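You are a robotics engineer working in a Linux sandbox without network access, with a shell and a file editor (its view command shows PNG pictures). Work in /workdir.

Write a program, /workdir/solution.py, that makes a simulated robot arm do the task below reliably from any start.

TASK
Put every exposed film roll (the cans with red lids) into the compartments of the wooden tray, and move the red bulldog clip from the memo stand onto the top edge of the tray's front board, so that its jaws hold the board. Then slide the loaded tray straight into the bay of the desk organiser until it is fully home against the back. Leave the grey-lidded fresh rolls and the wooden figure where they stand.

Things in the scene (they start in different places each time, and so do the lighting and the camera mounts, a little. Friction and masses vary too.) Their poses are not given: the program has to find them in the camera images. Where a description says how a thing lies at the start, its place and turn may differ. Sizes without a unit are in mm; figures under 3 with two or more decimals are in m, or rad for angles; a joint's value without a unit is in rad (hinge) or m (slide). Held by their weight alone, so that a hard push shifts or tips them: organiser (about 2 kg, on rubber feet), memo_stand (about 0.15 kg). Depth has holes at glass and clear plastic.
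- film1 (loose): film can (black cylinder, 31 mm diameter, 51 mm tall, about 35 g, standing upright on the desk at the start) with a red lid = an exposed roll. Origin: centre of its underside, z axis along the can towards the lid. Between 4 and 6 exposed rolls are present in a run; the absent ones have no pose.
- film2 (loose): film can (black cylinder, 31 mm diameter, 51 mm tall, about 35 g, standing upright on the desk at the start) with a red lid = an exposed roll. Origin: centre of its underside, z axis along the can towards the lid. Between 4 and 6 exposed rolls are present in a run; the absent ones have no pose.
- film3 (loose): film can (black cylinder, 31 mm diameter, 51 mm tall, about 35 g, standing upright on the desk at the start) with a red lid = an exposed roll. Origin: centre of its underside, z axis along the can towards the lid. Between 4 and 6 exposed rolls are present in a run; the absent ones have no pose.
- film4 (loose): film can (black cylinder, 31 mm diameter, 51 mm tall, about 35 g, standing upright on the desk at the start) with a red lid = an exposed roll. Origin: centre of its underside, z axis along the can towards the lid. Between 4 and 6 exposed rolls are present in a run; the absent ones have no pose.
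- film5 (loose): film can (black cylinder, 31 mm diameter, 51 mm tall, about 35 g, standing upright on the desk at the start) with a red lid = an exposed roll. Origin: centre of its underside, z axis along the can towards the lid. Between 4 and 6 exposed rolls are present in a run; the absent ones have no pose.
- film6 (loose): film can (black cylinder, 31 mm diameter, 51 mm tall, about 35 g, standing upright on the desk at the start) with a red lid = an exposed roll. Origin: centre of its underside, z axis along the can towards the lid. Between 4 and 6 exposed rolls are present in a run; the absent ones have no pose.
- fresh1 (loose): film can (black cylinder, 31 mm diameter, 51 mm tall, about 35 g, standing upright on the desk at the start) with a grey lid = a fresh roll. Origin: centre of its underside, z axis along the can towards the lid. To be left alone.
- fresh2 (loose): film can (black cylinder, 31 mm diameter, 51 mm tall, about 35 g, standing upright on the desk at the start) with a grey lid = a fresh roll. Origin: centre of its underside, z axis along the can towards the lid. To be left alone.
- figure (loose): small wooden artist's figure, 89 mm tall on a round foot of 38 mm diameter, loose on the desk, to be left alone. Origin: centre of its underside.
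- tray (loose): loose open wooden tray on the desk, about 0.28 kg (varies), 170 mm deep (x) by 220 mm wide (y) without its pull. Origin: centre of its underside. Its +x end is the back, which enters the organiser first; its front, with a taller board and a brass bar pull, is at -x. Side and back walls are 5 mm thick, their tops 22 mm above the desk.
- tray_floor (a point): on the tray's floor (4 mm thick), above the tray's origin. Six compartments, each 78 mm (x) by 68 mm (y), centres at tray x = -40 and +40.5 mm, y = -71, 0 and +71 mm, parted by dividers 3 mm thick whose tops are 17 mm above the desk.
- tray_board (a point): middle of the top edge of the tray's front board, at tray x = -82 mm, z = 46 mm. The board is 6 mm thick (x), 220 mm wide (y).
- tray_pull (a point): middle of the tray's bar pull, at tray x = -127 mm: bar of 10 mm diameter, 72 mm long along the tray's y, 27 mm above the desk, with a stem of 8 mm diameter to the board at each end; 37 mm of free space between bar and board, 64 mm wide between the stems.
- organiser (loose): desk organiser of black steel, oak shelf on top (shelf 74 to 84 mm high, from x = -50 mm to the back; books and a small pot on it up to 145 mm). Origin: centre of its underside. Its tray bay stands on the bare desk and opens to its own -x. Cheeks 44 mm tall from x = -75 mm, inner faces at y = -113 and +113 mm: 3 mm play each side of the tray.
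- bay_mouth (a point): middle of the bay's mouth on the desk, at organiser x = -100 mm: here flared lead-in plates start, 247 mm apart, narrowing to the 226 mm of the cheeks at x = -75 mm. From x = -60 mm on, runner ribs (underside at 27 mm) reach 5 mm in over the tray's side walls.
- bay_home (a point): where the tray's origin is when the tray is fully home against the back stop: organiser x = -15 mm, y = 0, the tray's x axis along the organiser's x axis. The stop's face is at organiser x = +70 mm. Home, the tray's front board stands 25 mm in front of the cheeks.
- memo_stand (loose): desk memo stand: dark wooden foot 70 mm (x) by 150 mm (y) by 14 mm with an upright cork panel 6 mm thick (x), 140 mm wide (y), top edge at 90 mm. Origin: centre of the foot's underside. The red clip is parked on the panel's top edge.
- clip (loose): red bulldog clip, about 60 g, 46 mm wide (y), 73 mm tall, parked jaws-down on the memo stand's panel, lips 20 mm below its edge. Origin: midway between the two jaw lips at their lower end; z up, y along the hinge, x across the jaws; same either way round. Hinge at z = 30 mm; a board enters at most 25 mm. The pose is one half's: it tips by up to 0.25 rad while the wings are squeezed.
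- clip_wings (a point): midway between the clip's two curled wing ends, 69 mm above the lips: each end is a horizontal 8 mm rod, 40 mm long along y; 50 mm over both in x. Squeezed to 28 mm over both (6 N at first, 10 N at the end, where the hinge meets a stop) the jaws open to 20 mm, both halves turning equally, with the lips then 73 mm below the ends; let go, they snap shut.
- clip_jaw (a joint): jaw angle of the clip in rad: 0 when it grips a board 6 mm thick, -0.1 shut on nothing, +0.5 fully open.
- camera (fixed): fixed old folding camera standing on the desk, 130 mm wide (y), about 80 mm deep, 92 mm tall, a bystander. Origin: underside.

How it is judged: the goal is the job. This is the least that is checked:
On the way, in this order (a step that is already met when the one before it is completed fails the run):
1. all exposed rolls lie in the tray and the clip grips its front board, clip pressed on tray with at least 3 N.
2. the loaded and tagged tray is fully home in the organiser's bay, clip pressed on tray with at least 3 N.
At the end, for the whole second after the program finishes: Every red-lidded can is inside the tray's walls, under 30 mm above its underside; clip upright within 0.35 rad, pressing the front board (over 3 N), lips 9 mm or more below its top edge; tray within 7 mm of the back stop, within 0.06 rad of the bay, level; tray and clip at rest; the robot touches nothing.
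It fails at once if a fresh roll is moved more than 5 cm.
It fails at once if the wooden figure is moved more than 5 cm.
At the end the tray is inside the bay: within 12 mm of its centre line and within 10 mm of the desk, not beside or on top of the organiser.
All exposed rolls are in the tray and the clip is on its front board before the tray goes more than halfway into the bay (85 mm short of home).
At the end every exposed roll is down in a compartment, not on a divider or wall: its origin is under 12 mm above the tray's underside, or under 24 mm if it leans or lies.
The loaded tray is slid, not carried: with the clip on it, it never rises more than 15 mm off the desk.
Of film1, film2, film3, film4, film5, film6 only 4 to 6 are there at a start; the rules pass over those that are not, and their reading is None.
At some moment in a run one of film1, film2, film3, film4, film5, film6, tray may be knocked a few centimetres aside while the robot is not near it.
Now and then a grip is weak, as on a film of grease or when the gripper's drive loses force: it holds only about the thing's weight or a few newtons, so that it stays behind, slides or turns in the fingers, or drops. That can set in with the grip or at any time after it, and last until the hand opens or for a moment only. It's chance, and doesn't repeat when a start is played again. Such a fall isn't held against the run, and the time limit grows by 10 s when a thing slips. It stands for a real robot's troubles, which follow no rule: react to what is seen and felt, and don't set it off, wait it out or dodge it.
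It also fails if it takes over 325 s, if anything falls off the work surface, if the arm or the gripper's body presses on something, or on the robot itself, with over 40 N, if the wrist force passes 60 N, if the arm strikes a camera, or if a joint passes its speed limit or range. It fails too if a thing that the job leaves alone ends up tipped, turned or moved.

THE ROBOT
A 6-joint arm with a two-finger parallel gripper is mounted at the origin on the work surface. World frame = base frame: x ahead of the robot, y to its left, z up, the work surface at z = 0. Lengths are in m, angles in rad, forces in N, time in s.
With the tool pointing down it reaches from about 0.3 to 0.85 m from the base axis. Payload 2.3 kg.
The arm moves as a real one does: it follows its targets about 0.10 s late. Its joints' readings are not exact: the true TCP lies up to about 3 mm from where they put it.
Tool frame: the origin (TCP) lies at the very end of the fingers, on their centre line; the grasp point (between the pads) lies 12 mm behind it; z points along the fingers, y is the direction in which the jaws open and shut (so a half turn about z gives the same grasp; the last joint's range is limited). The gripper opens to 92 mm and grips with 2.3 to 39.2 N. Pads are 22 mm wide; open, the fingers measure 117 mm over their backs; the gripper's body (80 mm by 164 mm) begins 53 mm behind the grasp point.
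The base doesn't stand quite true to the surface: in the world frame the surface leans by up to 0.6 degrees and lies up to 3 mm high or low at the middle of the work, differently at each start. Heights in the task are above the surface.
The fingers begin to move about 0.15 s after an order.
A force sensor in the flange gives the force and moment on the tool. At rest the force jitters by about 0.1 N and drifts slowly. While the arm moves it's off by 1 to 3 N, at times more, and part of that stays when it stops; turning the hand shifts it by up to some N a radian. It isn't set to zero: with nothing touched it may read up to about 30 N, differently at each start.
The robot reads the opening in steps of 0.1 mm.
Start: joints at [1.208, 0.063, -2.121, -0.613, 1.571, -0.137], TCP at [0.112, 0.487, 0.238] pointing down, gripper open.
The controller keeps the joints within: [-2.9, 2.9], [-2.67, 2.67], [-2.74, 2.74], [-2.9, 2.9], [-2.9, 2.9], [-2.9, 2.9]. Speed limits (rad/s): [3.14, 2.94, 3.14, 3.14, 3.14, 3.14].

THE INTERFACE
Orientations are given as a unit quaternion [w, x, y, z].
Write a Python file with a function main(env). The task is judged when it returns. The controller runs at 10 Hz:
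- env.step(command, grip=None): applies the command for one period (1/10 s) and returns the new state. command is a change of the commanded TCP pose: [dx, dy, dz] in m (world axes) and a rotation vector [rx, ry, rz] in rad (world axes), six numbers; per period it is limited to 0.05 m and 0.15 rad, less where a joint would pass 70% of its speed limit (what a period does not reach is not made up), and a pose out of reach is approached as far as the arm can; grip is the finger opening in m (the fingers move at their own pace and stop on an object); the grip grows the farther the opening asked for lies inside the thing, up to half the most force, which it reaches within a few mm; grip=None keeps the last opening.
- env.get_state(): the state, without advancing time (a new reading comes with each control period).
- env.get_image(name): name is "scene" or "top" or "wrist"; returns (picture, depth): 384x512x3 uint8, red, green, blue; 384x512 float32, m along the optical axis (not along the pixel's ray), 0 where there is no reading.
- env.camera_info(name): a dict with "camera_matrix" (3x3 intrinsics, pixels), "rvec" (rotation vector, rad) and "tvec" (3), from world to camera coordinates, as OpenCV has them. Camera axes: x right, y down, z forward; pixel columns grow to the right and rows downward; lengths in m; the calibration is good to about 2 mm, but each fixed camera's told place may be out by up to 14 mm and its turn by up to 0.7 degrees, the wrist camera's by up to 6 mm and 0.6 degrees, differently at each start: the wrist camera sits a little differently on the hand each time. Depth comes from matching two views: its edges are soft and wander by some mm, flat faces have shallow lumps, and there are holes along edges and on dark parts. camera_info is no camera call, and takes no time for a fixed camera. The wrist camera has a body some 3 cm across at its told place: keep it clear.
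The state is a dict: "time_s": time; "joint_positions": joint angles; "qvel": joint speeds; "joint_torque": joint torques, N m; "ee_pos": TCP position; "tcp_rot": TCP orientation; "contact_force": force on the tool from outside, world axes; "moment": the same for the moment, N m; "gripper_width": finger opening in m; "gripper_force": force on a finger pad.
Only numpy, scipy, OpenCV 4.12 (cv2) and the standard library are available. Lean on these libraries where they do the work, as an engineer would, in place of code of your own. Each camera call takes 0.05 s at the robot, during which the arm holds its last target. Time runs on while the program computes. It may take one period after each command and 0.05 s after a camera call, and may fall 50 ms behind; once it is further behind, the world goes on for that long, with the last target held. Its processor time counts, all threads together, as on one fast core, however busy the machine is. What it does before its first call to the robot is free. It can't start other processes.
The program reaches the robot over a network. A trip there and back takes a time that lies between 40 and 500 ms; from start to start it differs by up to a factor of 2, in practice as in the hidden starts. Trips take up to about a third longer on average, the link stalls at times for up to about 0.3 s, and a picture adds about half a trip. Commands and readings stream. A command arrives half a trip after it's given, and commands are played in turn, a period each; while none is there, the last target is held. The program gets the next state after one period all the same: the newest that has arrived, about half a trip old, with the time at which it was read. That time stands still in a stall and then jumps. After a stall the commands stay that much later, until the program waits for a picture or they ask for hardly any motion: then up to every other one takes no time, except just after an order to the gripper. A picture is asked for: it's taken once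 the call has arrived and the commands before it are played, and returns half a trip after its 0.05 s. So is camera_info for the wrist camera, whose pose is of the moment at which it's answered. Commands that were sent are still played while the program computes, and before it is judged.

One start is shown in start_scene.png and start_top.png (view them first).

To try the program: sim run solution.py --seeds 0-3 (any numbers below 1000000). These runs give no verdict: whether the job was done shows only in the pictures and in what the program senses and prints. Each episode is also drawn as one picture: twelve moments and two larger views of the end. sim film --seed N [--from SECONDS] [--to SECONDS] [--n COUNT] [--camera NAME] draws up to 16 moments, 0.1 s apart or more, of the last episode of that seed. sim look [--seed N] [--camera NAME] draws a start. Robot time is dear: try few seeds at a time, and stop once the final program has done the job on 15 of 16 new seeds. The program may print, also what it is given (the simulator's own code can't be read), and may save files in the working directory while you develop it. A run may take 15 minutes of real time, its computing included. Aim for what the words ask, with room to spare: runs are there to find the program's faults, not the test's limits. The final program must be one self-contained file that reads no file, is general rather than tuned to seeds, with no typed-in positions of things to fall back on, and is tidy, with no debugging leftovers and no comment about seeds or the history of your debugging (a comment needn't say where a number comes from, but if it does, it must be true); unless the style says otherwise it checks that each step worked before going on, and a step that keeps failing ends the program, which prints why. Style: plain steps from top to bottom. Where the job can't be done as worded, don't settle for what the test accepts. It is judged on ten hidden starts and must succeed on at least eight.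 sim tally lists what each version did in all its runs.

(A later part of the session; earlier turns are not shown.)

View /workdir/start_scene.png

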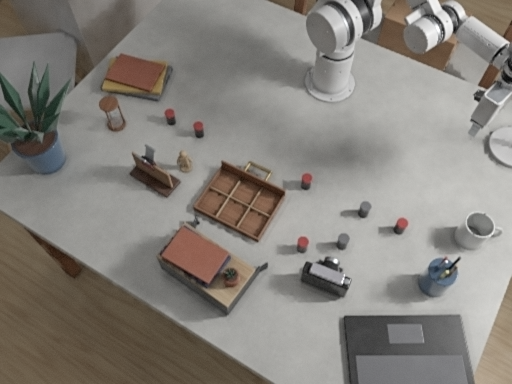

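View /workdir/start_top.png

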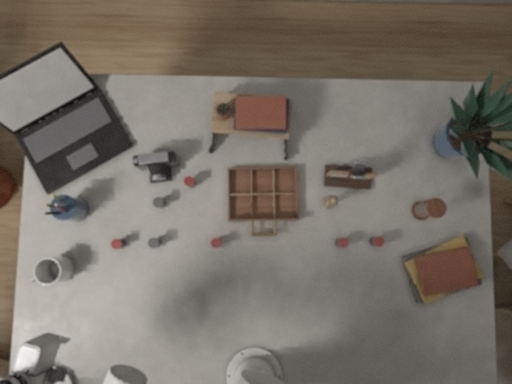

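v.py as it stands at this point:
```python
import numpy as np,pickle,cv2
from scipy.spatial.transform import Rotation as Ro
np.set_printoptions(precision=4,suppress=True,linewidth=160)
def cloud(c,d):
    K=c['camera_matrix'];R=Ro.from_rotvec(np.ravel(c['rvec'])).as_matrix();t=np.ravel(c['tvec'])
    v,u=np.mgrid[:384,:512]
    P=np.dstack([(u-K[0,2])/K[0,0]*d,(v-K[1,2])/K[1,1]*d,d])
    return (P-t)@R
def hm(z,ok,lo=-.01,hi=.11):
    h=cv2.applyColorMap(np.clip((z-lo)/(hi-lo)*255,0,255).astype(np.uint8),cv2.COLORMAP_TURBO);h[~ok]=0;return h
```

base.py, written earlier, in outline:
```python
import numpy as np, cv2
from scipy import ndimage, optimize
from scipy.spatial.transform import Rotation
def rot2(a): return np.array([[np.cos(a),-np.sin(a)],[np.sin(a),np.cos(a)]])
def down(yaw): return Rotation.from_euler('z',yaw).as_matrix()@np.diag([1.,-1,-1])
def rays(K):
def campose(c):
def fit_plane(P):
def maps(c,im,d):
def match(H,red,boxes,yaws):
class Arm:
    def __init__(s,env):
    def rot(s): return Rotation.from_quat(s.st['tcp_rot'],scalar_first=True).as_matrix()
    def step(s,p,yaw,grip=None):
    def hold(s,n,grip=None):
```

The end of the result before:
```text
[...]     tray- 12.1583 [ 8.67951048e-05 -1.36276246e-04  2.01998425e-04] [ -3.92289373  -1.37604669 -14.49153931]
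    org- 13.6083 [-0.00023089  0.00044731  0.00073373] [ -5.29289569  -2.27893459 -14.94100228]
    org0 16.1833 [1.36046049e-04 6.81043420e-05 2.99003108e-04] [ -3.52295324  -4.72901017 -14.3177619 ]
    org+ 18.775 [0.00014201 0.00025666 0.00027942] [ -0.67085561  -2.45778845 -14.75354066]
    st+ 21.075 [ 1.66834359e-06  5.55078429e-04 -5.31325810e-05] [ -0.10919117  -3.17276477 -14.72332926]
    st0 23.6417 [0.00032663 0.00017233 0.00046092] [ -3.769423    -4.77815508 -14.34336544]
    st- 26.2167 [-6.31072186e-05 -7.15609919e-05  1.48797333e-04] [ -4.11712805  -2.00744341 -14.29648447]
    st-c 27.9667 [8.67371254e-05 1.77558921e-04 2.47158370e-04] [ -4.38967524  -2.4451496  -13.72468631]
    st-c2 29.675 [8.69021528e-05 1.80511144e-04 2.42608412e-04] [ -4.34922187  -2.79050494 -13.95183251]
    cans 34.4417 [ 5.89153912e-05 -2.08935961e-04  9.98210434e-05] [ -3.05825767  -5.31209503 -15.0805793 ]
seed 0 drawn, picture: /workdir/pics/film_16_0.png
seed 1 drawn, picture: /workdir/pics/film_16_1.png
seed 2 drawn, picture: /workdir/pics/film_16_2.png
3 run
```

```bash
cd /workdir; cat > sh.py <<'E'
from v import *
import sys
def show(f,idx,out):
  o=pickle.load(open(f,'rb'));T=[]
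  for k in idx:
    v=o['v'][k];im,d=v['im'];P=cloud(v['ci'],d);T.append(np.hstack([im[...,::-1],hm(P[...,2],d>0,-.01,.15)]))
  cv2.imwrite(out,np.vstack([np.hstack(T[i:i+2]) for i in range(0,len(T),2)]))
show('d/w1.pkl',[0,1,2,3,4,5],'m.png');show('d/w1.pkl',[6,7,8,9,10,11],'m2.png')
for s in range(3):
  o=pickle.load(open(f'd/w{s}.pkl','rb'))
  for v in o['v'][:6]:
    R=Ro.from_quat(v['st']['tcp_rot'],scalar_first=True).as_matrix();Rc=Ro.from_rotvec(v['ci']['rvec']).as_matrix().T;t=-Rc@v['ci']['tvec']
    P=cloud(v['ci'],v['im'][1]);P=P[(np.abs(P[...,2])<.015)]
    A=np.c_[P[:,:2]-v['p'][:2],np.ones(len(P))];k=np.ones(len(P),bool)
    for tol in (.006,.004,.003,.002,.002): w=np.linalg.lstsq(A[k],P[k,2],rcond=None)[0];k=np.abs(P[:,2]-A@w)<tol
    print(v['name'],R.T@(t-v['st']['ee_pos']),Ro.from_matrix(R.T@Rc).as_rotvec(),w,np.std((P[:,2]-A@w)[k]),v['ci']['camera_matrix'][[0,0,1],[0,2,2]])
E
python3 sh.py
```

View /workdir/m.png

View /workdir/m2.png

```text
tray0 [ 0.0747  0.0217 -0.1515] [-0.2183 -0.2196  1.5594] [0.0006 0.014  0.0065] 0.0007398522855905334 [343.2013 259.0472 188.8819]
tray+ [ 0.0746  0.0217 -0.1515] [-0.2183 -0.2196  1.5594] [-0.0071  0.0022  0.0064] 0.0007451635982888773 [343.2013 259.0472 188.8819]
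tray- [ 0.0746  0.0217 -0.1515] [-0.2183 -0.2196  1.5594] [0.0122 0.0058 0.0063] 0.000734538412274445 [343.2013 259.0472 188.8819]
org- [ 0.0746  0.0217 -0.1515] [-0.2184 -0.2196  1.5594] [0.0008 0.0074 0.0068] 0.001139876797137199 [343.2013 259.0472 188.8819]
org0 [ 0.0746  0.0217 -0.1515] [-0.2183 -0.2197  1.5594] [-0.0025  0.0146  0.0065] 0.0007881289018680852 [343.2013 259.0472 188.8819]
org+ [ 0.0746  0.0218 -0.1516] [-0.2183 -0.2196  1.5594] [-0.0151  0.0024  0.0074] 0.001174321367201714 [343.2013 259.0472 188.8819]
tray0 [ 0.0747  0.0218 -0.1517] [-0.2182 -0.2193  1.5595] [-0.0092  0.0009  0.0021] 0.0007431803196760465 [343.2013 259.0472 188.8819]
tray+ [ 0.0746  0.0217 -0.1515] [-0.2183 -0.2196  1.5594] [-0.0073 -0.0068  0.0019] 0.0007511414990632166 [343.2013 259.0472 188.8819]
tray- [ 0.0746  0.0217 -0.1515] [-0.2184 -0.2196  1.5594] [-0.0029  0.0021  0.0018] 0.0007393707932523567 [343.2013 259.0472 188.8819]
org- [ 0.0746  0.0217 -0.1515] [-0.2184 -0.2196  1.5594] [-0.0054 -0.0003  0.0014] 0.0009054632843050483 [343.2013 259.0472 188.8819]
org0 [ 0.0746  0.0217 -0.1516] [-0.2182 -0.2195  1.5594] [-0.0126  0.0019  0.0012] 0.0007958340907856737 [343.2013 259.0472 188.8819]
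org+ [ 0.0746  0.0218 -0.1515] [-0.2183 -0.2197  1.5594] [-0.015  -0.0076  0.0021] 0.0011332469403744477 [343.2013 259.0472 188.8819]
tray0 [ 0.0747  0.0217 -0.1516] [-0.2182 -0.2196  1.5594] [0.0028 0.003  0.002 ] 0.000744154769010249 [343.2013 259.0472 188.8819]
tray+ [ 0.0746  0.0217 -0.1515] [-0.2183 -0.2196  1.5594] [0.0077 0.0038 0.0018] 0.0007397456084098721 [343.2013 259.0472 188.8819]
tray- [ 0.0746  0.0217 -0.1515] [-0.2184 -0.2195  1.5594] [0.0013 0.0076 0.0016] 0.000738250177143307 [343.2013 259.0472 188.8819]
org- [ 0.0748  0.0217 -0.1515] [-0.2183 -0.2197  1.5596] [-0.0051  0.0145  0.0027] 0.0010968020365007196 [343.2013 259.0472 188.8819]
org0 [ 0.0746  0.0217 -0.1516] [-0.2182 -0.2196  1.5594] [-0.0005  0.0035  0.0023] 0.0008544476565870213 [343.2013 259.0472 188.8819]
org+ [ 0.0746  0.0217 -0.1515] [-0.2181 -0.2199  1.5594] [-0.0009  0.0119  0.0029] 0.0011151889980727191 [343.2013 259.0472 188.8819]
```

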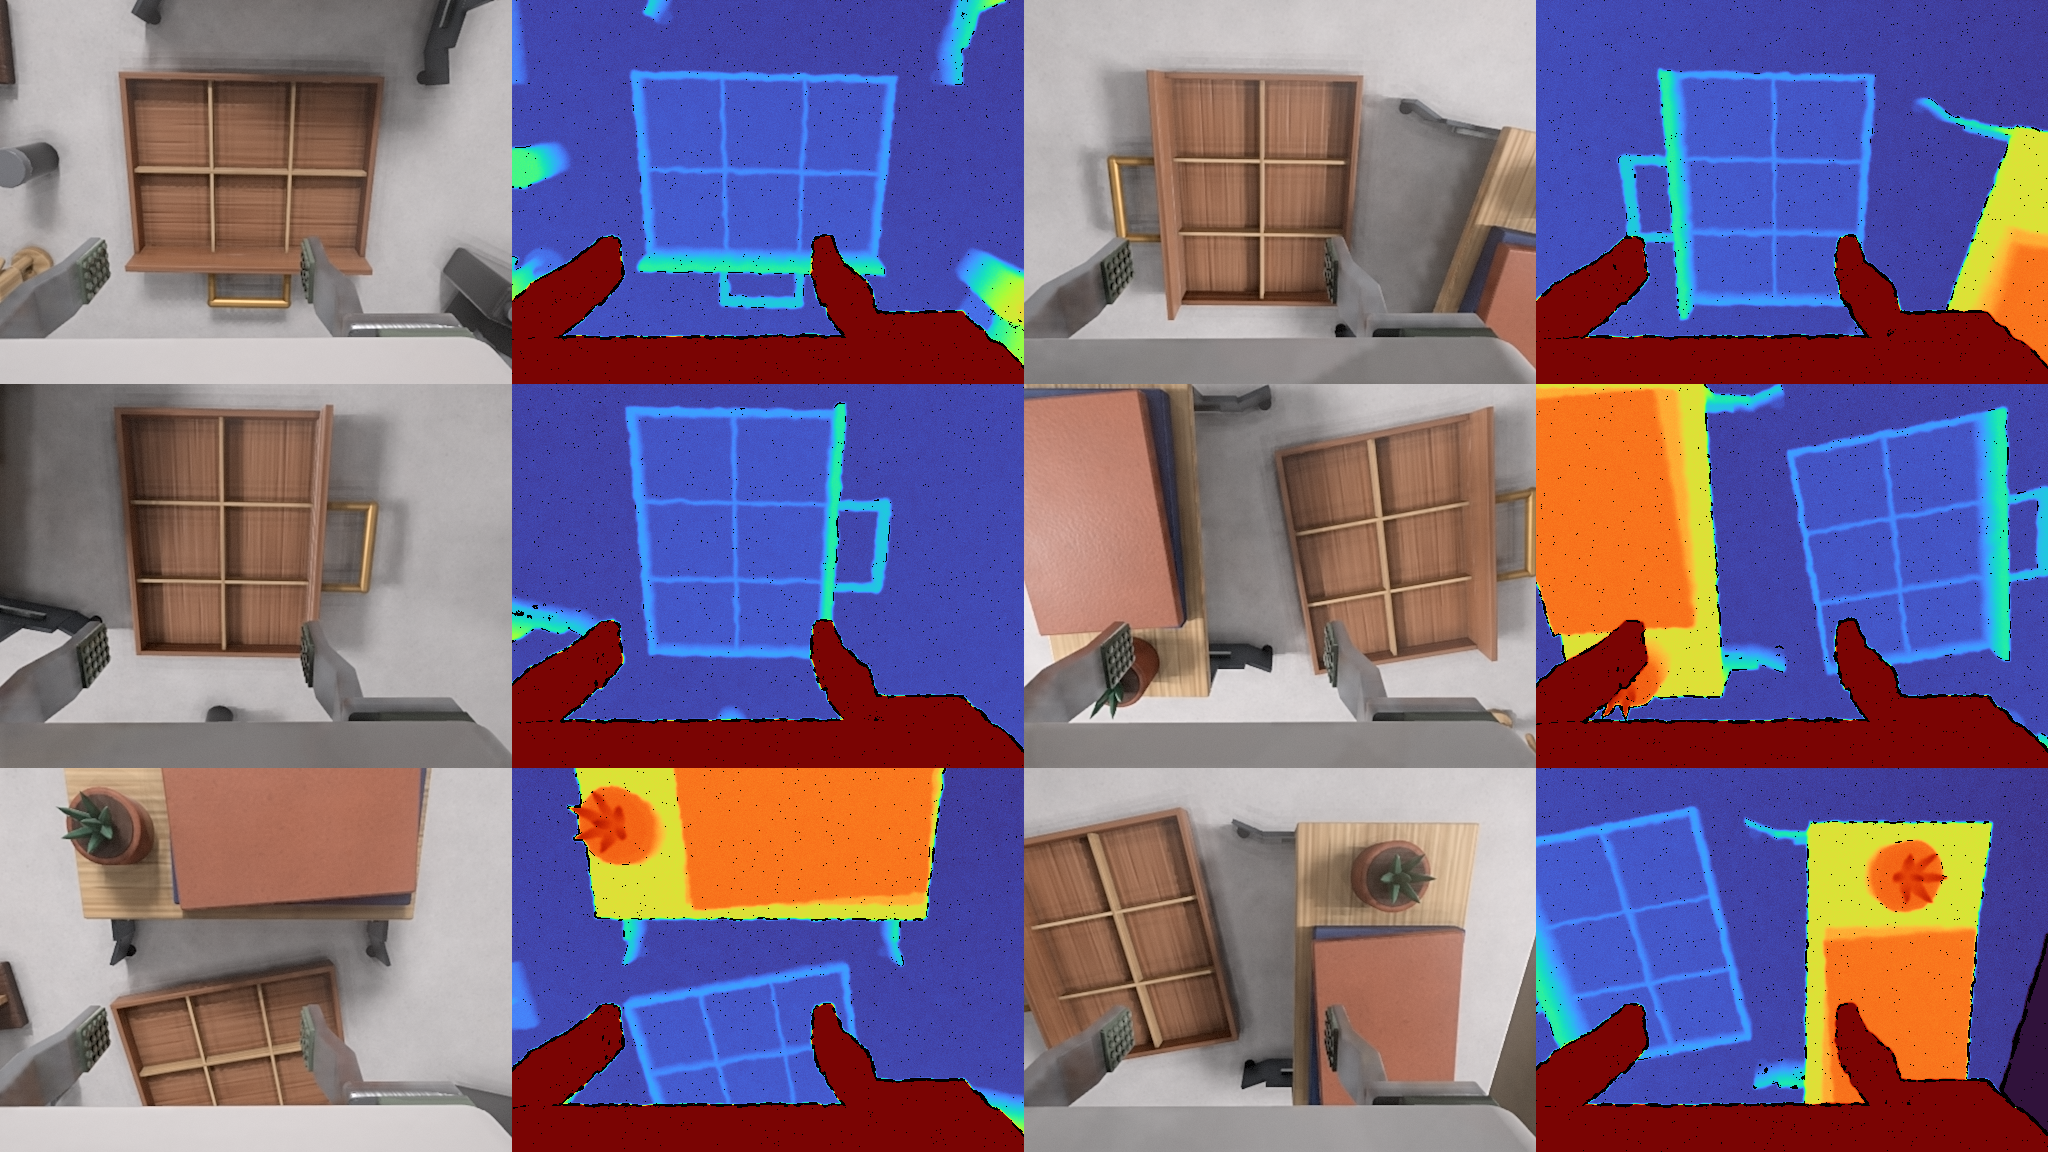

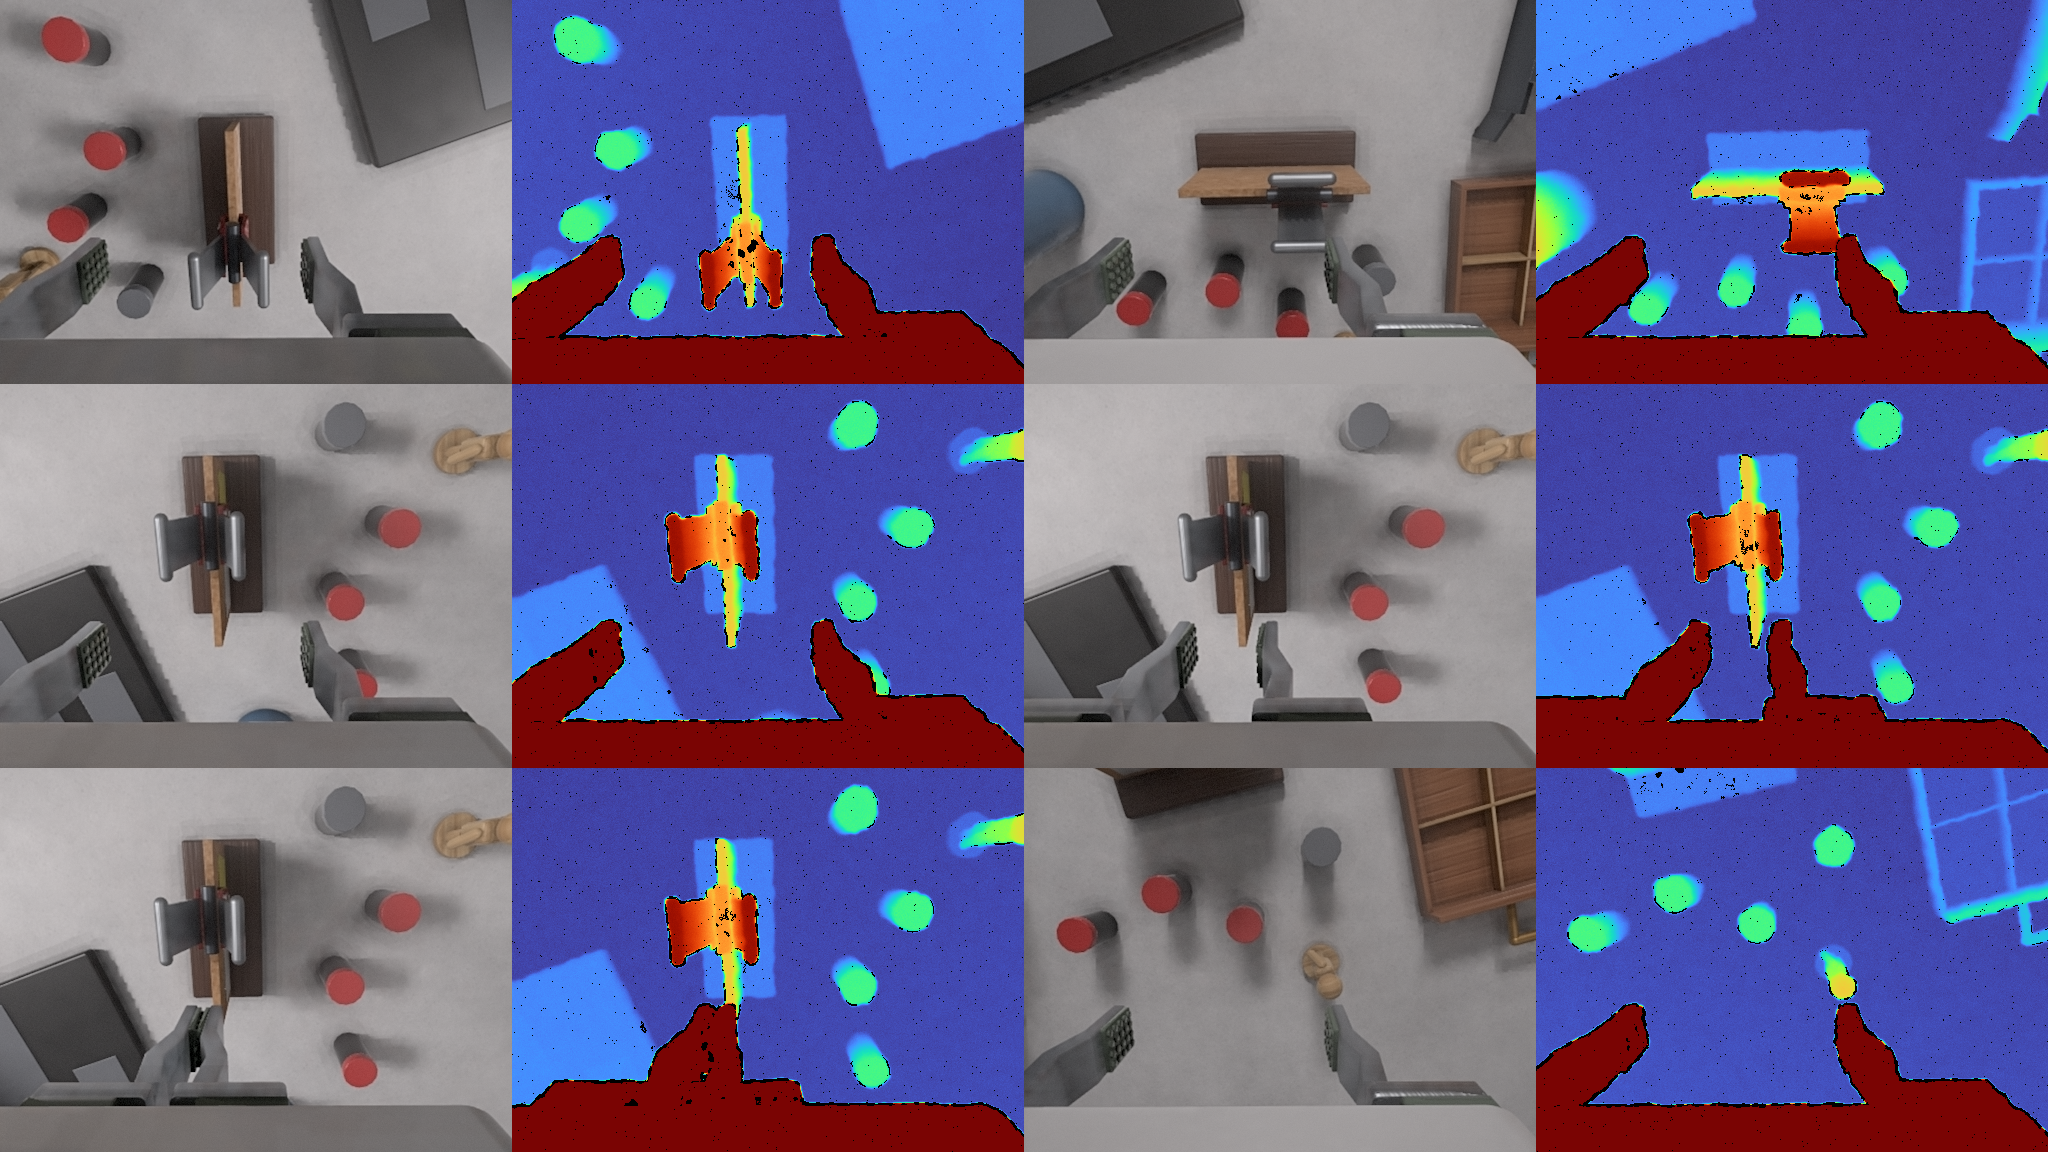

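```bash
cd /workdir; cat > sh2.py <<'E'
from v import *
o=pickle.load(open('d/w2.pkl','rb'))
T=[cv2.resize(o['v'][k]['im'][0][...,::-1],None,fx=2,fy=2,interpolation=cv2.INTER_CUBIC) for k in (3,4,5,6)]
cv2.imwrite('m.png',np.vstack([np.hstack(T[:2]),np.hstack(T[2:])]))
rows=[]
for s in range(12):
    o=pickle.load(open(f'd/fix{s}.pkl','rb'));c,ims=o['wrist'];im,d=ims[0];P=cloud(c,d);st=o['s']
    R=Ro.from_quat(st['tcp_rot'],scalar_first=True).as_matrix();Q=(P-st['ee_pos'])@R*1000;k=(d>0)&(d<.19);q=Q[k]
    a=np.zeros((300,500,3),np.uint8);b=np.zeros((300,200,3),np.uint8)
    for img,u in ((a,q[:,1]*3+250),(b,q[:,0]*3+50)):
        v=q[:,2]*3+270;m=(u>=0)&(u<img.shape[1])&(v>=0)&(v<300);img[v[m].astype(int),u[m].astype(int)]=np.where(q[m,1:2]>0,[80,255,80],[80,80,255])
        img[270]=90
    a[:,[250-138,250,250+138]]=90;b[:,[50,83]]=90
    rows.append(np.hstack([a,b]))
cv2.imwrite('m2.png',np.vstack([np.hstack(rows[i:i+2]) for i in range(0,8,2)]))
E
python3 sh2.py
```

View /workdir/m.png

View /workdir/m2.png

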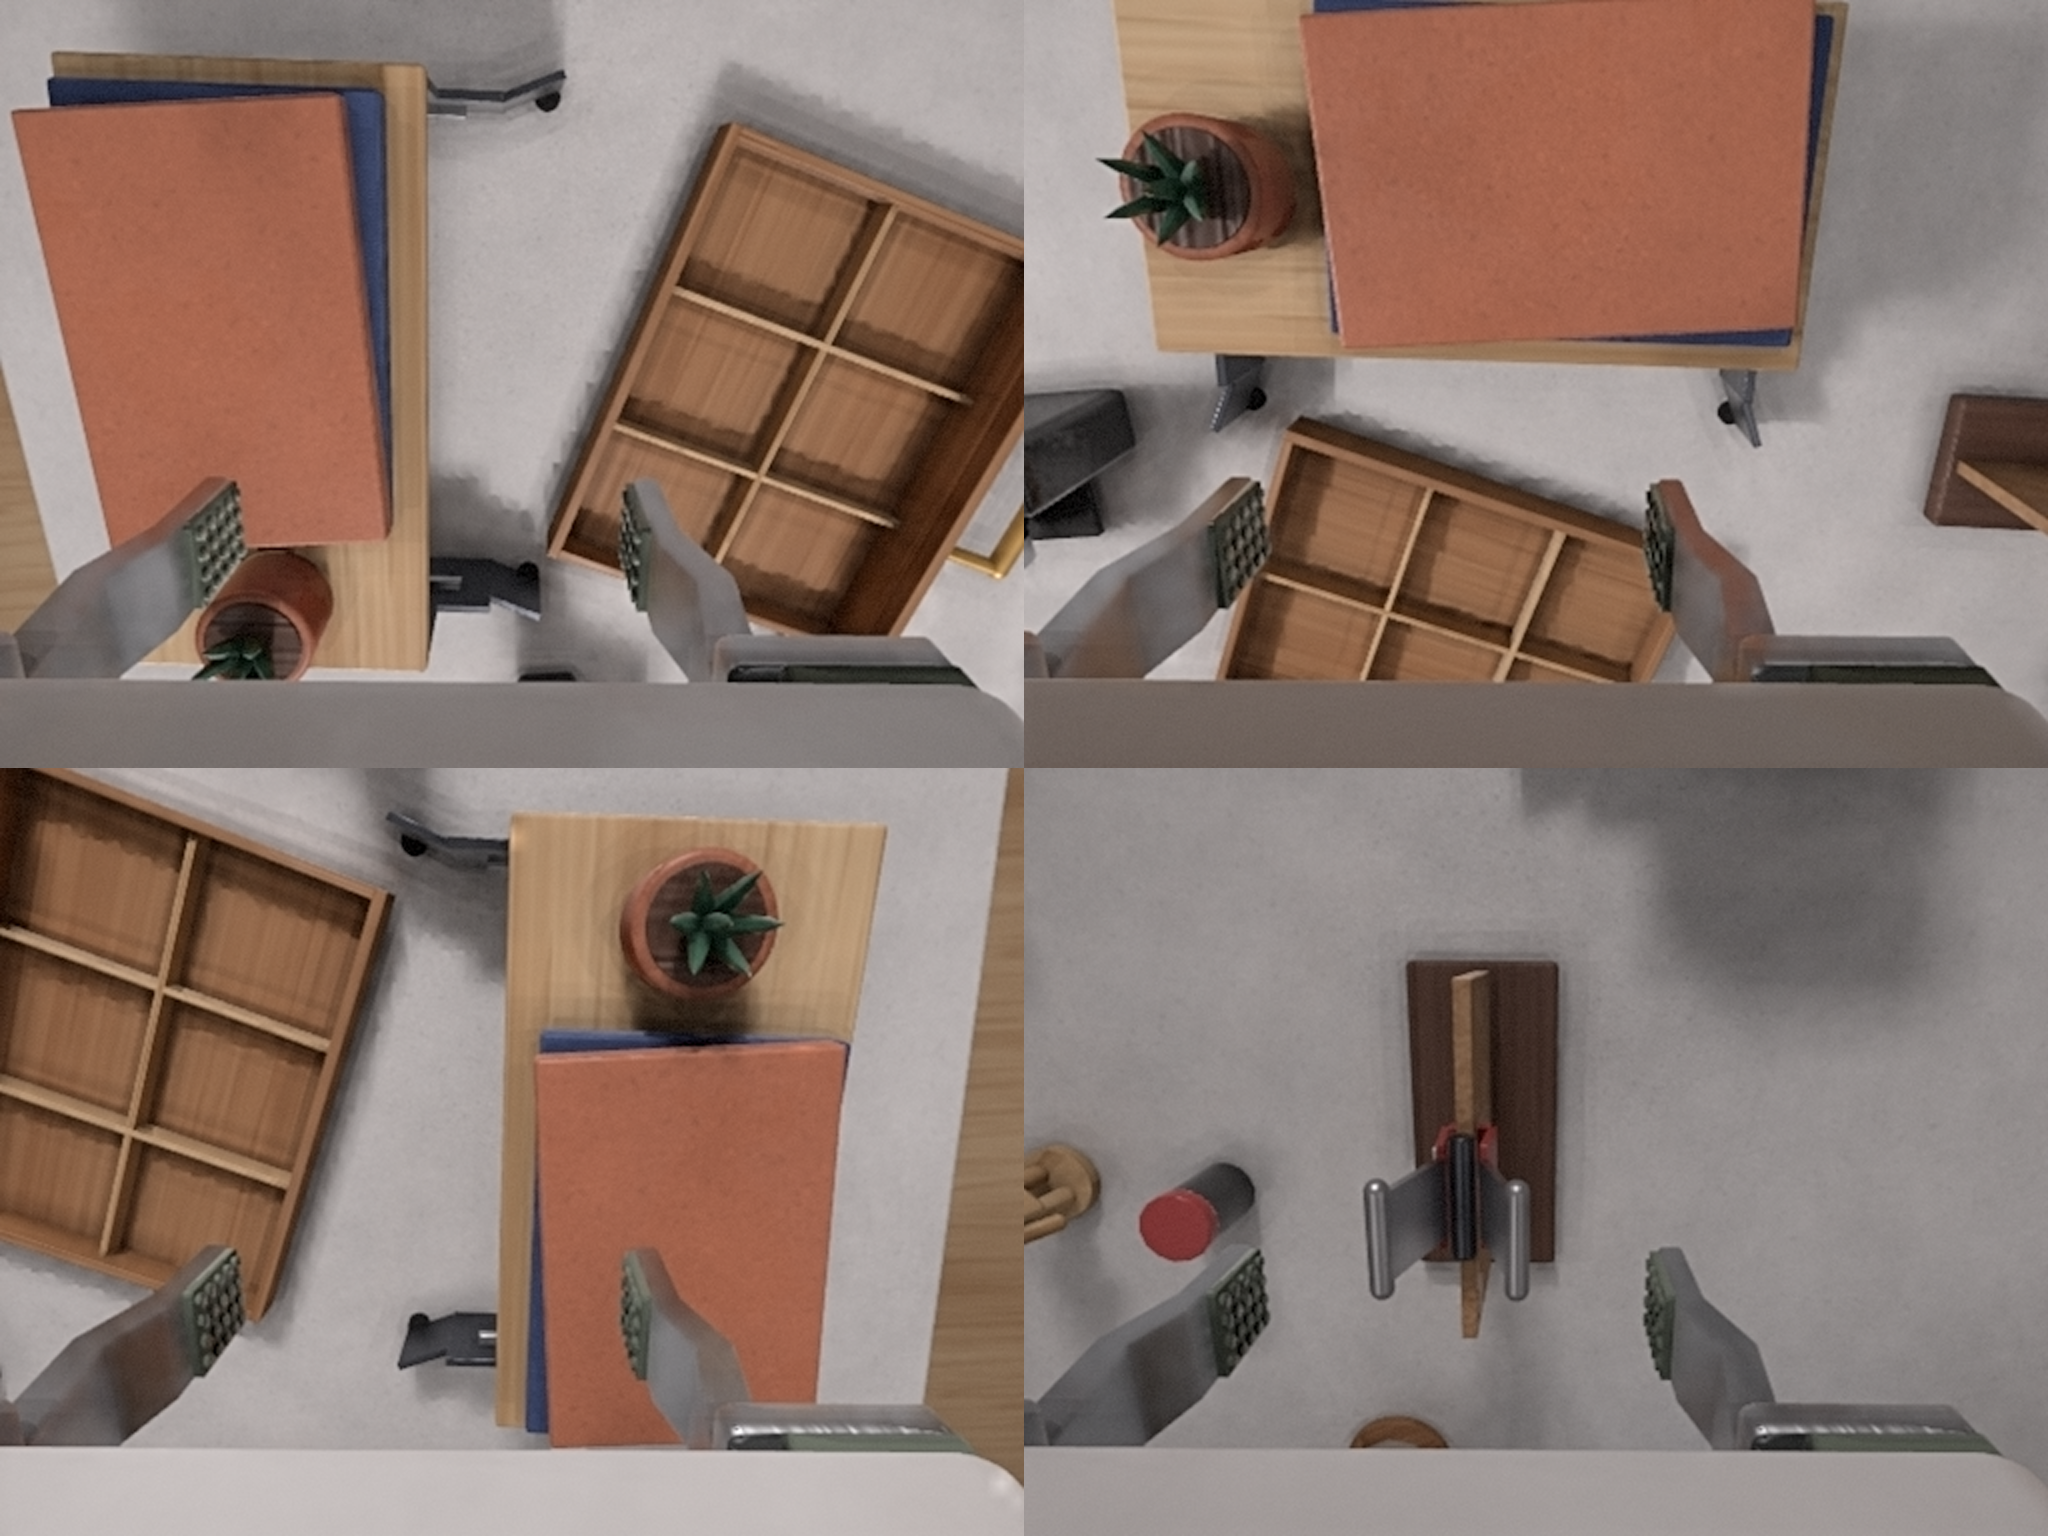

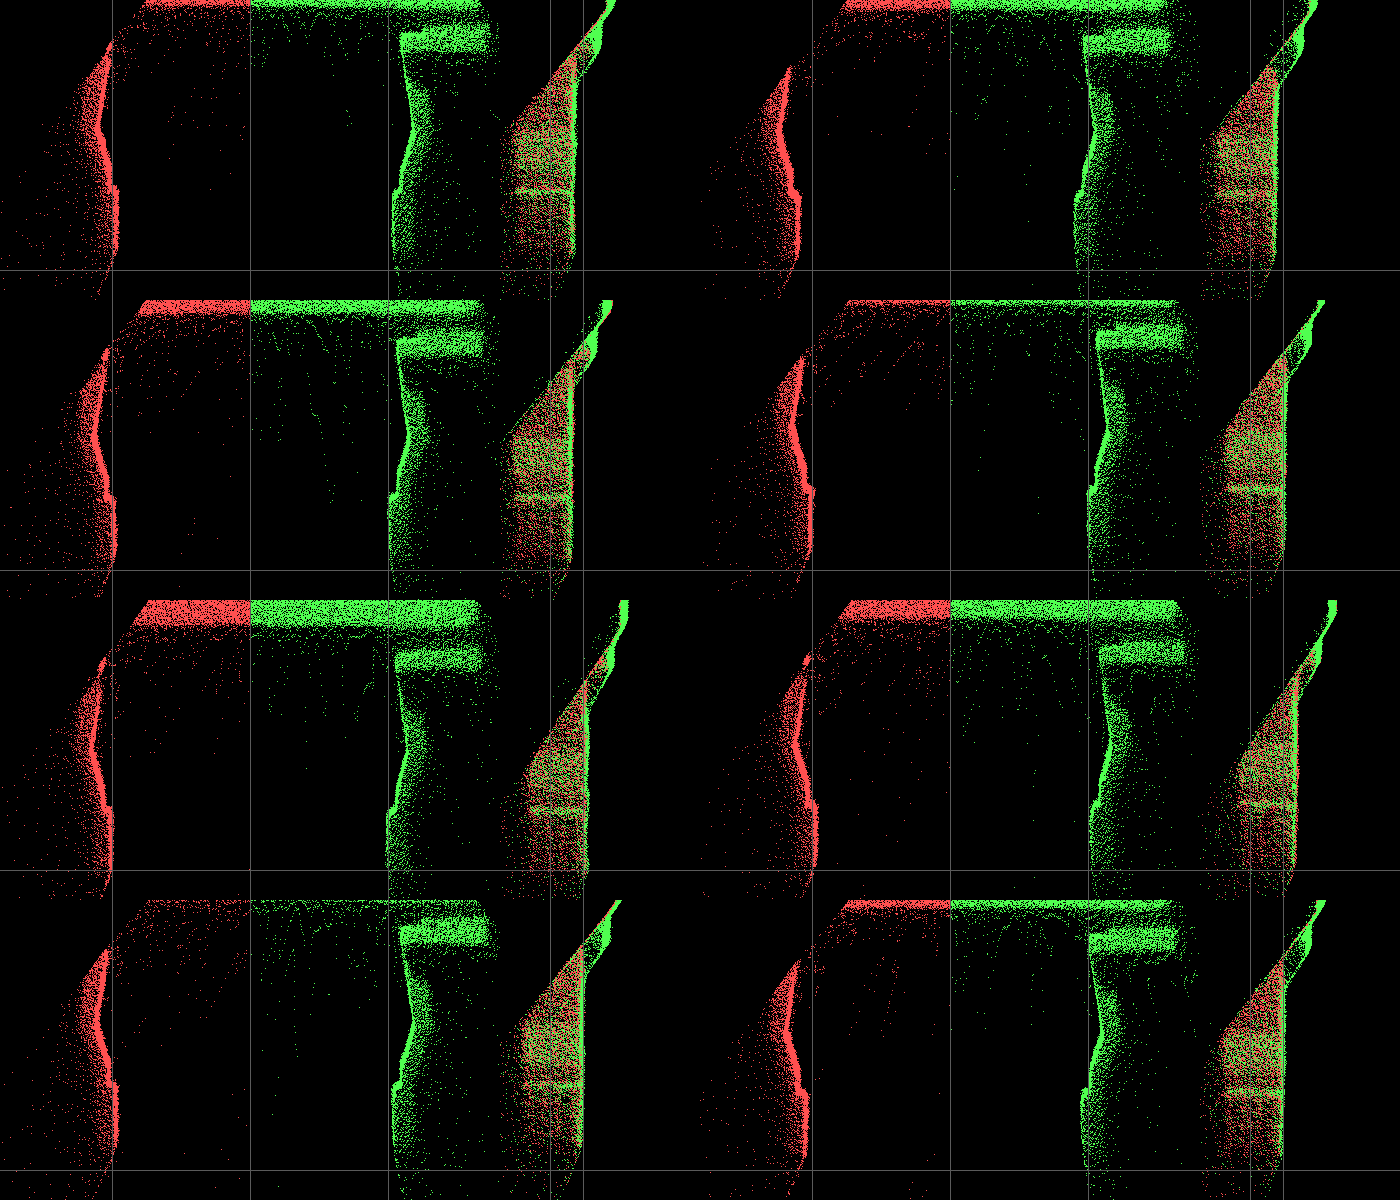

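```bash
cd /workdir; cat > per.py <<'E'
import cv2
import numpy as np
from scipy import ndimage, optimize
from scipy.spatial.transform import Rotation

cv2.setNumThreads(1)
MM = 0.001

# Wooden outlines in their own frames: (from x, y, to x, y, bottom z, top z), anticlockwise.
TRAY_EDGES = MM * np.array([(-78, -110, 85, -110, 0, 22), (85, -110, 85, 110, 0, 22),
                            (85, 110, -78, 110, 0, 22), (-85, 110, -85, -110, 0, 46)])
SHELF_EDGES = MM * np.array([(-50, -122, 70, -122, 74, 84), (70, 122, -50, 122, 74, 84),
                             (-50, 122, -50, -122, 74, 84)])
FOOT_EDGES = MM * np.array([(-35, -75, 35, -75, 0, 14), (35, -75, 35, 75, 0, 14),
                            (35, 75, -35, 75, 0, 14), (-35, 75, -35, -75, 0, 14)])

def rot2(angle):
    return np.array([[np.cos(angle), -np.sin(angle)], [np.sin(angle), np.cos(angle)]])

def to_world(pose, xy):
    return np.asarray(xy) @ rot2(pose[2]).T + pose[:2]

def to_local(pose, xy):
    return (np.asarray(xy) - pose[:2]) @ rot2(pose[2])

class View:
    def __init__(self, picture, matrix, rot, pos, tcp_z=None):
        rgb, depth = picture
        self.matrix, self.rot, self.pos, self.depth = matrix, rot, pos, depth
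        v, u = np.indices(depth.shape)
        rays = np.dstack([u, v, np.ones_like(u)]) @ np.linalg.inv(matrix).T
        self.points = (rays * depth[..., None]) @ rot.T + pos
        x, y, z = np.moveaxis(self.points, 2, 0)
        self.valid = (depth > 0) & (z > -0.05)
        if tcp_z is not None:
            hand = (depth > 0) & (z > tcp_z - 0.008)
            self.valid &= ~ndimage.maximum_filter(hand, 11)
        low = self.valid & (z < 0.03)
        colour = (rgb + 2.0) / np.median(rgb[low][::9] + 2.0, axis=0)
        r, g, b = np.moveaxis(colour, 2, 0)
        self.warm, self.red = (r - b) / (r + b), (r - g) / (r + g)
        desk = self.points[low & (self.warm < 0.06)][::9]
        basis = np.c_[desk[:, :2], np.ones(len(desk))]
        error = desk[:, 2] - np.median(desk[:, 2])
        for limit in (0.010, 0.006, 0.004, 0.003):
            keep = np.abs(error) < limit
            self.plane = np.linalg.lstsq(basis[keep], desk[keep, 2], rcond=None)[0]
            error = desk[:, 2] - basis @ self.plane
        self.desk = desk[keep]
        self.height = z - self.desk_z(self.points[..., :2])

    def desk_z(self, xy):
        return xy @ self.plane[:2] + self.plane[2]

    def project(self, xy, height):
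        up = np.r_[-self.plane[:2], 1.0]
        points = np.c_[xy, self.desk_z(xy)] + np.multiply.outer(height, up)
        seen = (points - self.pos) @ self.rot @ self.matrix.T
        return seen[:, :2] / seen[:, 2:], seen[:, 2]

def match_rectangle(view, inside, outside, size, centre, reach, yaws):
    cell, rim = 0.004, 0.016
    half = int((np.hypot(*size) / 2 + rim) / cell)
    n = int(reach / cell) + half
    index = np.round((view.points[..., :2] - centre) / cell).astype(int) + n
    use = view.valid & np.all((index >= 0) & (index <= 2 * n), axis=2)
    flat = index[use] @ [2 * n + 1, 1]
    vote = inside[use] * 1.0 - outside[use]
    cells = (2 * n + 1) ** 2
    votes = np.bincount(flat, vote, cells) / np.maximum(np.bincount(flat, None, cells), 1)
    votes = votes.reshape(2 * n + 1, -1).astype(np.float32)
    grid = np.dstack(np.mgrid[-half:half + 1, -half:half + 1]) * cell
    best = (-np.inf, None)
    for yaw in yaws:
        beyond = (np.abs(grid @ rot2(yaw)) - np.divide(size, 2)).max(axis=2)
        body, ring = beyond < 0, (beyond >= 0) & (beyond < rim)
        template = (body / body.sum() - ring / ring.sum()).astype(np.float32)
        score = cv2.matchTemplate(votes, template, cv2.TM_CCORR)
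        peak = np.unravel_index(score.argmax(), score.shape)
        if score[peak] > best[0]:
            best = score[peak], np.r_[centre + (np.array(peak) + half - n) * cell, yaw]
    return best

def fit_outline(view, edges, pose, dbg=None):
    warm = np.clip(view.warm, 0, 0.25)
    for span in (0.012, 0.005, 0.003):
        offsets = np.arange(-span, span + 1e-6, 0.0005)
        found, normals, levels, ids = [], [], [], []
        for ei,(x0, y0, x1, y1, bottom, top) in enumerate(edges):
            length = np.hypot(x1 - x0, y1 - y0)
            normal = np.array([y1 - y0, x0 - x1]) / length
            level = normal @ [x0, y0]
            z = bottom if to_local(pose, view.pos[:2]) @ normal > level else top
            line = np.linspace([x0, y0], [x1, y1], int(length / 0.003))[1:-1]
            probes = to_world(pose, line[:, None] + offsets[:, None] * normal)
            pixels, distance = view.project(probes.reshape(-1, 2), z)
            def sample(image, order):
                return ndimage.map_coordinates(image, pixels.T[::-1], order=order, output=float).reshape(len(line), -1)
            profile = sample(warm, 1)
            drop = -ndimage.gaussian_filter1d(profile, 1.5, axis=1, order=1)
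            peak = drop.argmax(axis=1)
            rows = np.arange(len(line))
            hidden = sample(view.depth, 0) < distance.reshape(len(line), -1) - 0.015 - (top - z)
            clear = (sample(view.valid, 0) > 0) & ~hidden
            good = (clear.mean(axis=1) > 0.8) & (drop[rows, peak] > 0.015)
            found.append(probes[rows, peak][good])
            normals += [normal] * good.sum()
            levels += [level] * good.sum(); ids+=[ei]*good.sum()
        found, normals = np.vstack(found), np.reshape(normals, (-1, 2))
        if len(found) < 20:
            return None
        fit = optimize.least_squares(lambda p: (to_local(p, found) * normals).sum(axis=1) - levels,
                                     pose, loss="cauchy", f_scale=span / 5)
        pose = fit.x
    if dbg is not None:
        ids=np.array(ids);dbg.extend([(int((ids==e).sum()),round(float(np.median(fit.fun[ids==e]))*1e3,1) if (ids==e).any() else None) for e in range(len(edges))])
    agree = np.abs(normals[np.abs(fit.fun) < 0.002]).sum(axis=0)
    return pose if agree.min() >= 8 else None
E
cat > t1.py <<'E'
from per import *
from base import campose
import pickle,time
np.set_printoptions(precision=4,suppress=True,linewidth=200)
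Y=np.arange(-1.2,1.21,.06)
for s in range(12):
    o=pickle.load(open(f'd/fix{s}.pkl','rb'));c,ims=o['top'];t=time.time();v=View(ims[0],c['camera_matrix'],*campose(c));t1=time.time()
    wood=v.warm>.12;C=np.array([.55,0])
    print(s,match_rectangle(v,wood&(v.height<.05),~wood&(v.height<.02),(.17,.22),C,.35,Y),match_rectangle(v,v.height>.065,v.height<.04,(.125,.245),C,.4,Y),match_rectangle(v,wood&(v.height<.1),~wood&(v.height<.02),(.07,.15),C,.5,Y),t1-t,time.time()-t1,v.plane)
for s in range(3):
    o=pickle.load(open(f'd/w{s}.pkl','rb'))
    for k,w in enumerate(o['v'][:9]):
        v=View(w['im'],w['ci']['camera_matrix'],*campose(w['ci']),w['st']['ee_pos'][2]);wood=v.warm>.12
        if k<6:
            sc,p=match_rectangle(v,wood&(v.height<.05),~wood&(v.height<.02),(.17,.22),o['T'][:2],.08,o['T'][2]+np.arange(-.4,.41,.04));d=[];t=time.time()
            print(s,w['name'],'tray',round(sc,2),p,fit_outline(v,TRAY_EDGES,p,d),d,time.time()-t)
        if 3<=k<6:
            sc,p=match_rectangle(v,v.height>.065,v.height<.04,(.125,.245),o['O'][:2],.08,o['O'][2]+np.arange(-.2,.21,.04));d=[];p[:2]=to_world(p,[-.0125,0])
            print(s,w['name'],'org ',round(sc,2),p,fit_outline(v,SHELF_EDGES,p,d),d)
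        if k>=6:
            sc,p=match_rectangle(v,wood&(v.height<.1),~wood&(v.height<.02),(.07,.15),o['S'][:2],.15,Y);d=[]
            print(s,w['name'],'st ',round(sc,2),p,fit_outline(v,FOOT_EDGES,p,d),d)
E
python3 t1.py
```

```text
0 (np.float32(1.8589894), array([ 0.574,  0.   , -0.12 ])) (np.float32(1.2952026), array([ 0.802, -0.024, -0.12 ])) (np.float32(1.2135464), array([ 0.614, -0.344, -0.54 ])) 0.05966997146606445 0.270310640335083 [-0.0034  0.0073  0.0084]
1 (np.float32(1.7680116), array([0.542, 0.068, 0.3  ])) (np.float32(1.2866466), array([0.762, 0.072, 0.06 ])) (np.float32(1.1984327), array([ 0.294, -0.5  , -1.14 ])) 0.04187607765197754 0.25636768341064453 [-0.0124  0.0086 -0.0037]
2 (np.float32(1.7865515), array([ 0.566,  0.016, -0.42 ])) (np.float32(1.294813), array([ 0.798, -0.024, -0.06 ])) (np.float32(1.2358413), array([ 0.642, -0.316, -0.12 ])) 0.04349231719970703 0.2539205551147461 [0.0053 0.0092 0.0078]
3 (np.float32(1.777159), array([ 0.546, -0.036,  0.06 ])) (np.float32(1.3069463), array([0.774, 0.008, 0.   ])) (np.float32(1.2650805), array([ 0.602, -0.34 ,  0.   ])) 0.03524923324584961 0.24679040908813477 [ 0.0071 -0.0049 -0.0026]
4 (np.float32(1.8014711), array([ 0.542, -0.036, -0.36 ])) (np.float32(1.2751724), array([ 0.758, -0.032, -0.12 ])) (np.float32(1.1441586), array([0.678, 0.224, 0.   ])) 0.029932498931884766 0.25140810012817383 [-0.0091  0.0015 -0.0113]
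5 (np.float32(1.8039844), array([ 0.538, -0.032, -0.54 ])) (np.float32(1.3017523), array([ 0.79 ,  0.012, -0.06 ])) (np.float32(1.2401742), array([ 0.582, -0.336, -0.36 ])) 0.03429102897644043 0.25123023986816406 [-0.0023  0.0091 -0.0137]
6 (np.float32(1.822639), array([ 0.57 , -0.068, -0.24 ])) (np.float32(1.3111835), array([ 0.786,  0.016, -0.06 ])) (np.float32(0.9917177), array([ 0.626, -0.052, -0.24 ])) 0.036539316177368164 0.2466907501220703 [-0.0054 -0.0048  0.0056]
7 (np.float32(1.8377178), array([0.578, 0.072, 0.12 ])) (np.float32(1.2913635), array([0.778, 0.044, 0.   ])) (np.float32(1.0743194), array([0.626, 0.344, 0.   ])) 0.044808387756347656 0.24504780769348145 [ 0.0135  0.0075 -0.0038]
8 (np.float32(1.8338308), array([ 0.55, -0.06,  0.06])) (np.float32(1.2947994), array([0.782, 0.056, 0.06 ])) (np.float32(1.269872), array([ 0.51 , -0.344, -0.3  ])) 0.03586244583129883 0.2523491382598877 [-0.0041 -0.003   0.0078]
9 (np.float32(1.7964237), array([0.57 , 0.036, 0.   ])) (np.float32(1.2834575), array([ 0.814, -0.02 ,  0.06 ])) (np.float32(1.251579), array([ 0.654, -0.252, -0.24 ])) 0.03454780578613281 0.2536799907684326 [-0.0053 -0.0046  0.0033]
10 (np.float32(1.8744061), array([0.582, 0.056, 0.12 ])) (np.float32(1.3125982), array([ 0.802, -0.028, -0.06 ])) (np.float32(1.019064), array([0.626, 0.096, 0.12 ])) 0.03152656555175781 0.24782276153564453 [-0.0095  0.0131  0.0025]
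11 (np.float32(1.8043288), array([ 0.538,  0.012, -0.06 ])) (np.float32(1.297322), array([ 0.766, -0.032, -0.06 ])) (np.float32(1.0125229), array([ 0.622,  0.292, -0.18 ])) 0.03283572196960449 0.2469618320465088 [-0.0034 -0.0042  0.0008]
0 tray0 tray 1.29 [ 0.566  0.002 -0.06 ] [ 0.5641  0.0006 -0.0978] [(50, 0.0), (71, 0.4), (42, 0.1), (46, 0.6)] 0.02126288414001465
0 tray+ tray 1.31 [ 0.562 -0.006 -0.14 ] [ 0.5661 -0.0031 -0.0978] [(51, -0.0), (51, -0.0), (52, 0.0), (61, 0.0)] 0.0188143253326416
0 tray- tray 1.39 [ 0.57   0.002 -0.1  ] [ 0.5669  0.0039 -0.0978] [(52, 0.0), (71, -0.0), (47, -0.0), (46, -0.5)] 0.017873764038085938
0 org- tray 0.98 [ 0.566  0.002 -0.1  ] [ 0.5669  0.0111 -0.1025] [(51, -0.0), (71, 0.0), (0, None), (15, -2.0)] 0.019614219665527344
0 org- org  1.08 [ 0.7775 -0.0253 -0.06  ] None []
0 org0 tray 1.03 [ 0.566  0.006 -0.1  ] [ 0.5625  0.0004 -0.0988] [(5, -0.0), (62, 0.0), (23, -0.0), (0, None)] 0.017243623733520508
0 org0 org  1.11 [ 0.7656 -0.0248 -0.1   ] [ 0.7778 -0.018  -0.0862] [(22, 0.1), (0, None), (49, 0.1)]
0 org+ tray 1.3 [ 0.57  -0.002 -0.14 ] [ 0.565  -0.0038 -0.0997] [(17, -0.1), (71, -0.0), (41, 0.0), (0, None)] 0.01782536506652832
0 org+ org  1.14 [ 0.7816 -0.0168 -0.1   ] None []
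0 st+ st  1.03 [ 0.614 -0.342 -0.48 ] [ 0.6157 -0.3443 -0.4966] [(2, 0.1), (0, None), (21, 0.1), (46, 0.0)]
0 st0 st  1.21 [ 0.61  -0.342 -0.48 ] [ 0.61   -0.3434 -0.4948] [(0, None), (28, -2.0), (21, 0.1), (39, -0.1)]
0 st- st  0.99 [ 0.61  -0.334 -0.48 ] [ 0.6107 -0.337  -0.4967] [(6, -2.2), (0, None), (13, -0.3), (48, -0.0)]
1 tray0 tray 1.46 [0.55  0.054 0.3  ] [0.5489 0.054  0.2832] [(52, -0.6), (71, 0.1), (52, -0.4), (45, -0.8)] 0.02129530906677246
1 tray+ tray 1.37 [0.546 0.042 0.26 ] [0.549  0.0458 0.2855] [(47, -0.5), (47, -0.4), (52, -0.5), (63, -0.1)] 0.021055936813354492
1 tray- tray 1.56 [0.558 0.054 0.26 ] [0.5566 0.0542 0.2867] [(52, -0.6), (71, -0.4), (49, -0.4), (44, -1.0)] 0.022510290145874023
1 org- tray 1.3 [0.558 0.054 0.26 ] [0.5583 0.0539 0.2843] [(51, 0.1), (32, -1.5), (18, -1.6), (61, -0.4)] 0.021958112716674805
1 org- org  0.94 [0.7616 0.0648 0.1   ] None [(0, None), (2, -0.8), (53, 0.0)]
1 org0 tray 1.17 [0.558 0.062 0.18 ] [0.5491 0.0541 0.2816] [(21, -0.0), (50, 0.1), (31, 0.0), (0, None)] 0.020247936248779297
1 org0 org  1.03 [0.7495 0.0333 0.06  ] None []
1 org+ tray 1.29 [0.55  0.046 0.26 ] [0.5459 0.0447 0.2838] [(33, -1.2), (35, 0.1), (43, -0.3), (0, None)] 0.019260168075561523
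1 org+ org  1.08 [0.7576 0.0568 0.1   ] None [(0, None), (1, 0.0), (49, -0.0)]
1 st+ st  1.15 [0.582 0.338 0.24 ] None []
1 st0 st  1.23 [0.578 0.358 0.18 ] [0.582  0.3556 0.2206] [(2, -2.1), (0, None), (13, 0.0), (19, -0.0)]
1 st- st  0.89 [0.594 0.362 0.   ] None []
2 tray0 tray 1.36 [ 0.554  0.018 -0.4  ] [ 0.5556  0.0187 -0.4069] [(51, -0.1), (71, -0.0), (42, -0.5), (42, -0.5)] 0.019771814346313477
2 tray+ tray 1.39 [ 0.554  0.014 -0.44 ] [ 0.5587  0.0143 -0.4037] [(47, -0.7), (51, -0.4), (52, -0.3), (44, -0.6)] 0.020439624786376953
2 tray- tray 1.43 [ 0.562  0.022 -0.4  ] [ 0.559   0.0228 -0.4022] [(52, -0.4), (71, -0.4), (42, -0.6), (48, -1.1)] 0.026186227798461914
2 org- tray 1.3 [ 0.558  0.022 -0.4  ] [ 0.558   0.0232 -0.4055] [(45, 0.0), (71, 0.0), (0, None), (26, -2.1)] 0.023517370223999023
2 org- org  1.08 [ 0.7735 -0.0174 -0.05  ] [ 0.7741 -0.0121 -0.0734] [(26, -0.0), (0, None), (45, 0.0)]
2 org0 tray 1.0 [ 0.558  0.018 -0.4  ] [ 0.5548  0.0174 -0.4036] [(4, -0.5), (59, -0.0), (18, -0.0), (0, None)] 0.016629934310913086
2 org0 org  1.07 [ 0.7616 -0.0329 -0.09  ] [ 0.7715 -0.0243 -0.0803] [(0, None), (20, 0.0), (57, 0.0)]
2 org+ tray 1.36 [ 0.562  0.014 -0.4  ] [ 0.5595  0.0146 -0.4072] [(22, -0.9), (71, 0.0), (41, -0.3), (0, None)] 0.019132375717163086
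2 org+ org  1.14 [ 0.7736 -0.0169 -0.09  ] None [(1, 0.0), (0, None), (53, 0.0)]
2 st+ st  1.4 [ 0.634 -0.318 -0.12 ] [ 0.6343 -0.3182 -0.1119] [(0, None), (47, -0.2), (21, 0.0), (31, -2.2)]
2 st0 st  1.37 [ 0.63  -0.314 -0.12 ] [ 0.6282 -0.312  -0.1048] [(10, 0.0), (48, 0.1), (1, -2.0), (0, None)]
2 st- st  1.38 [ 0.634 -0.31  -0.12 ] [ 0.6325 -0.3076 -0.107 ] [(21, 0.1), (26, -0.2), (0, None), (27, -2.3)]
```

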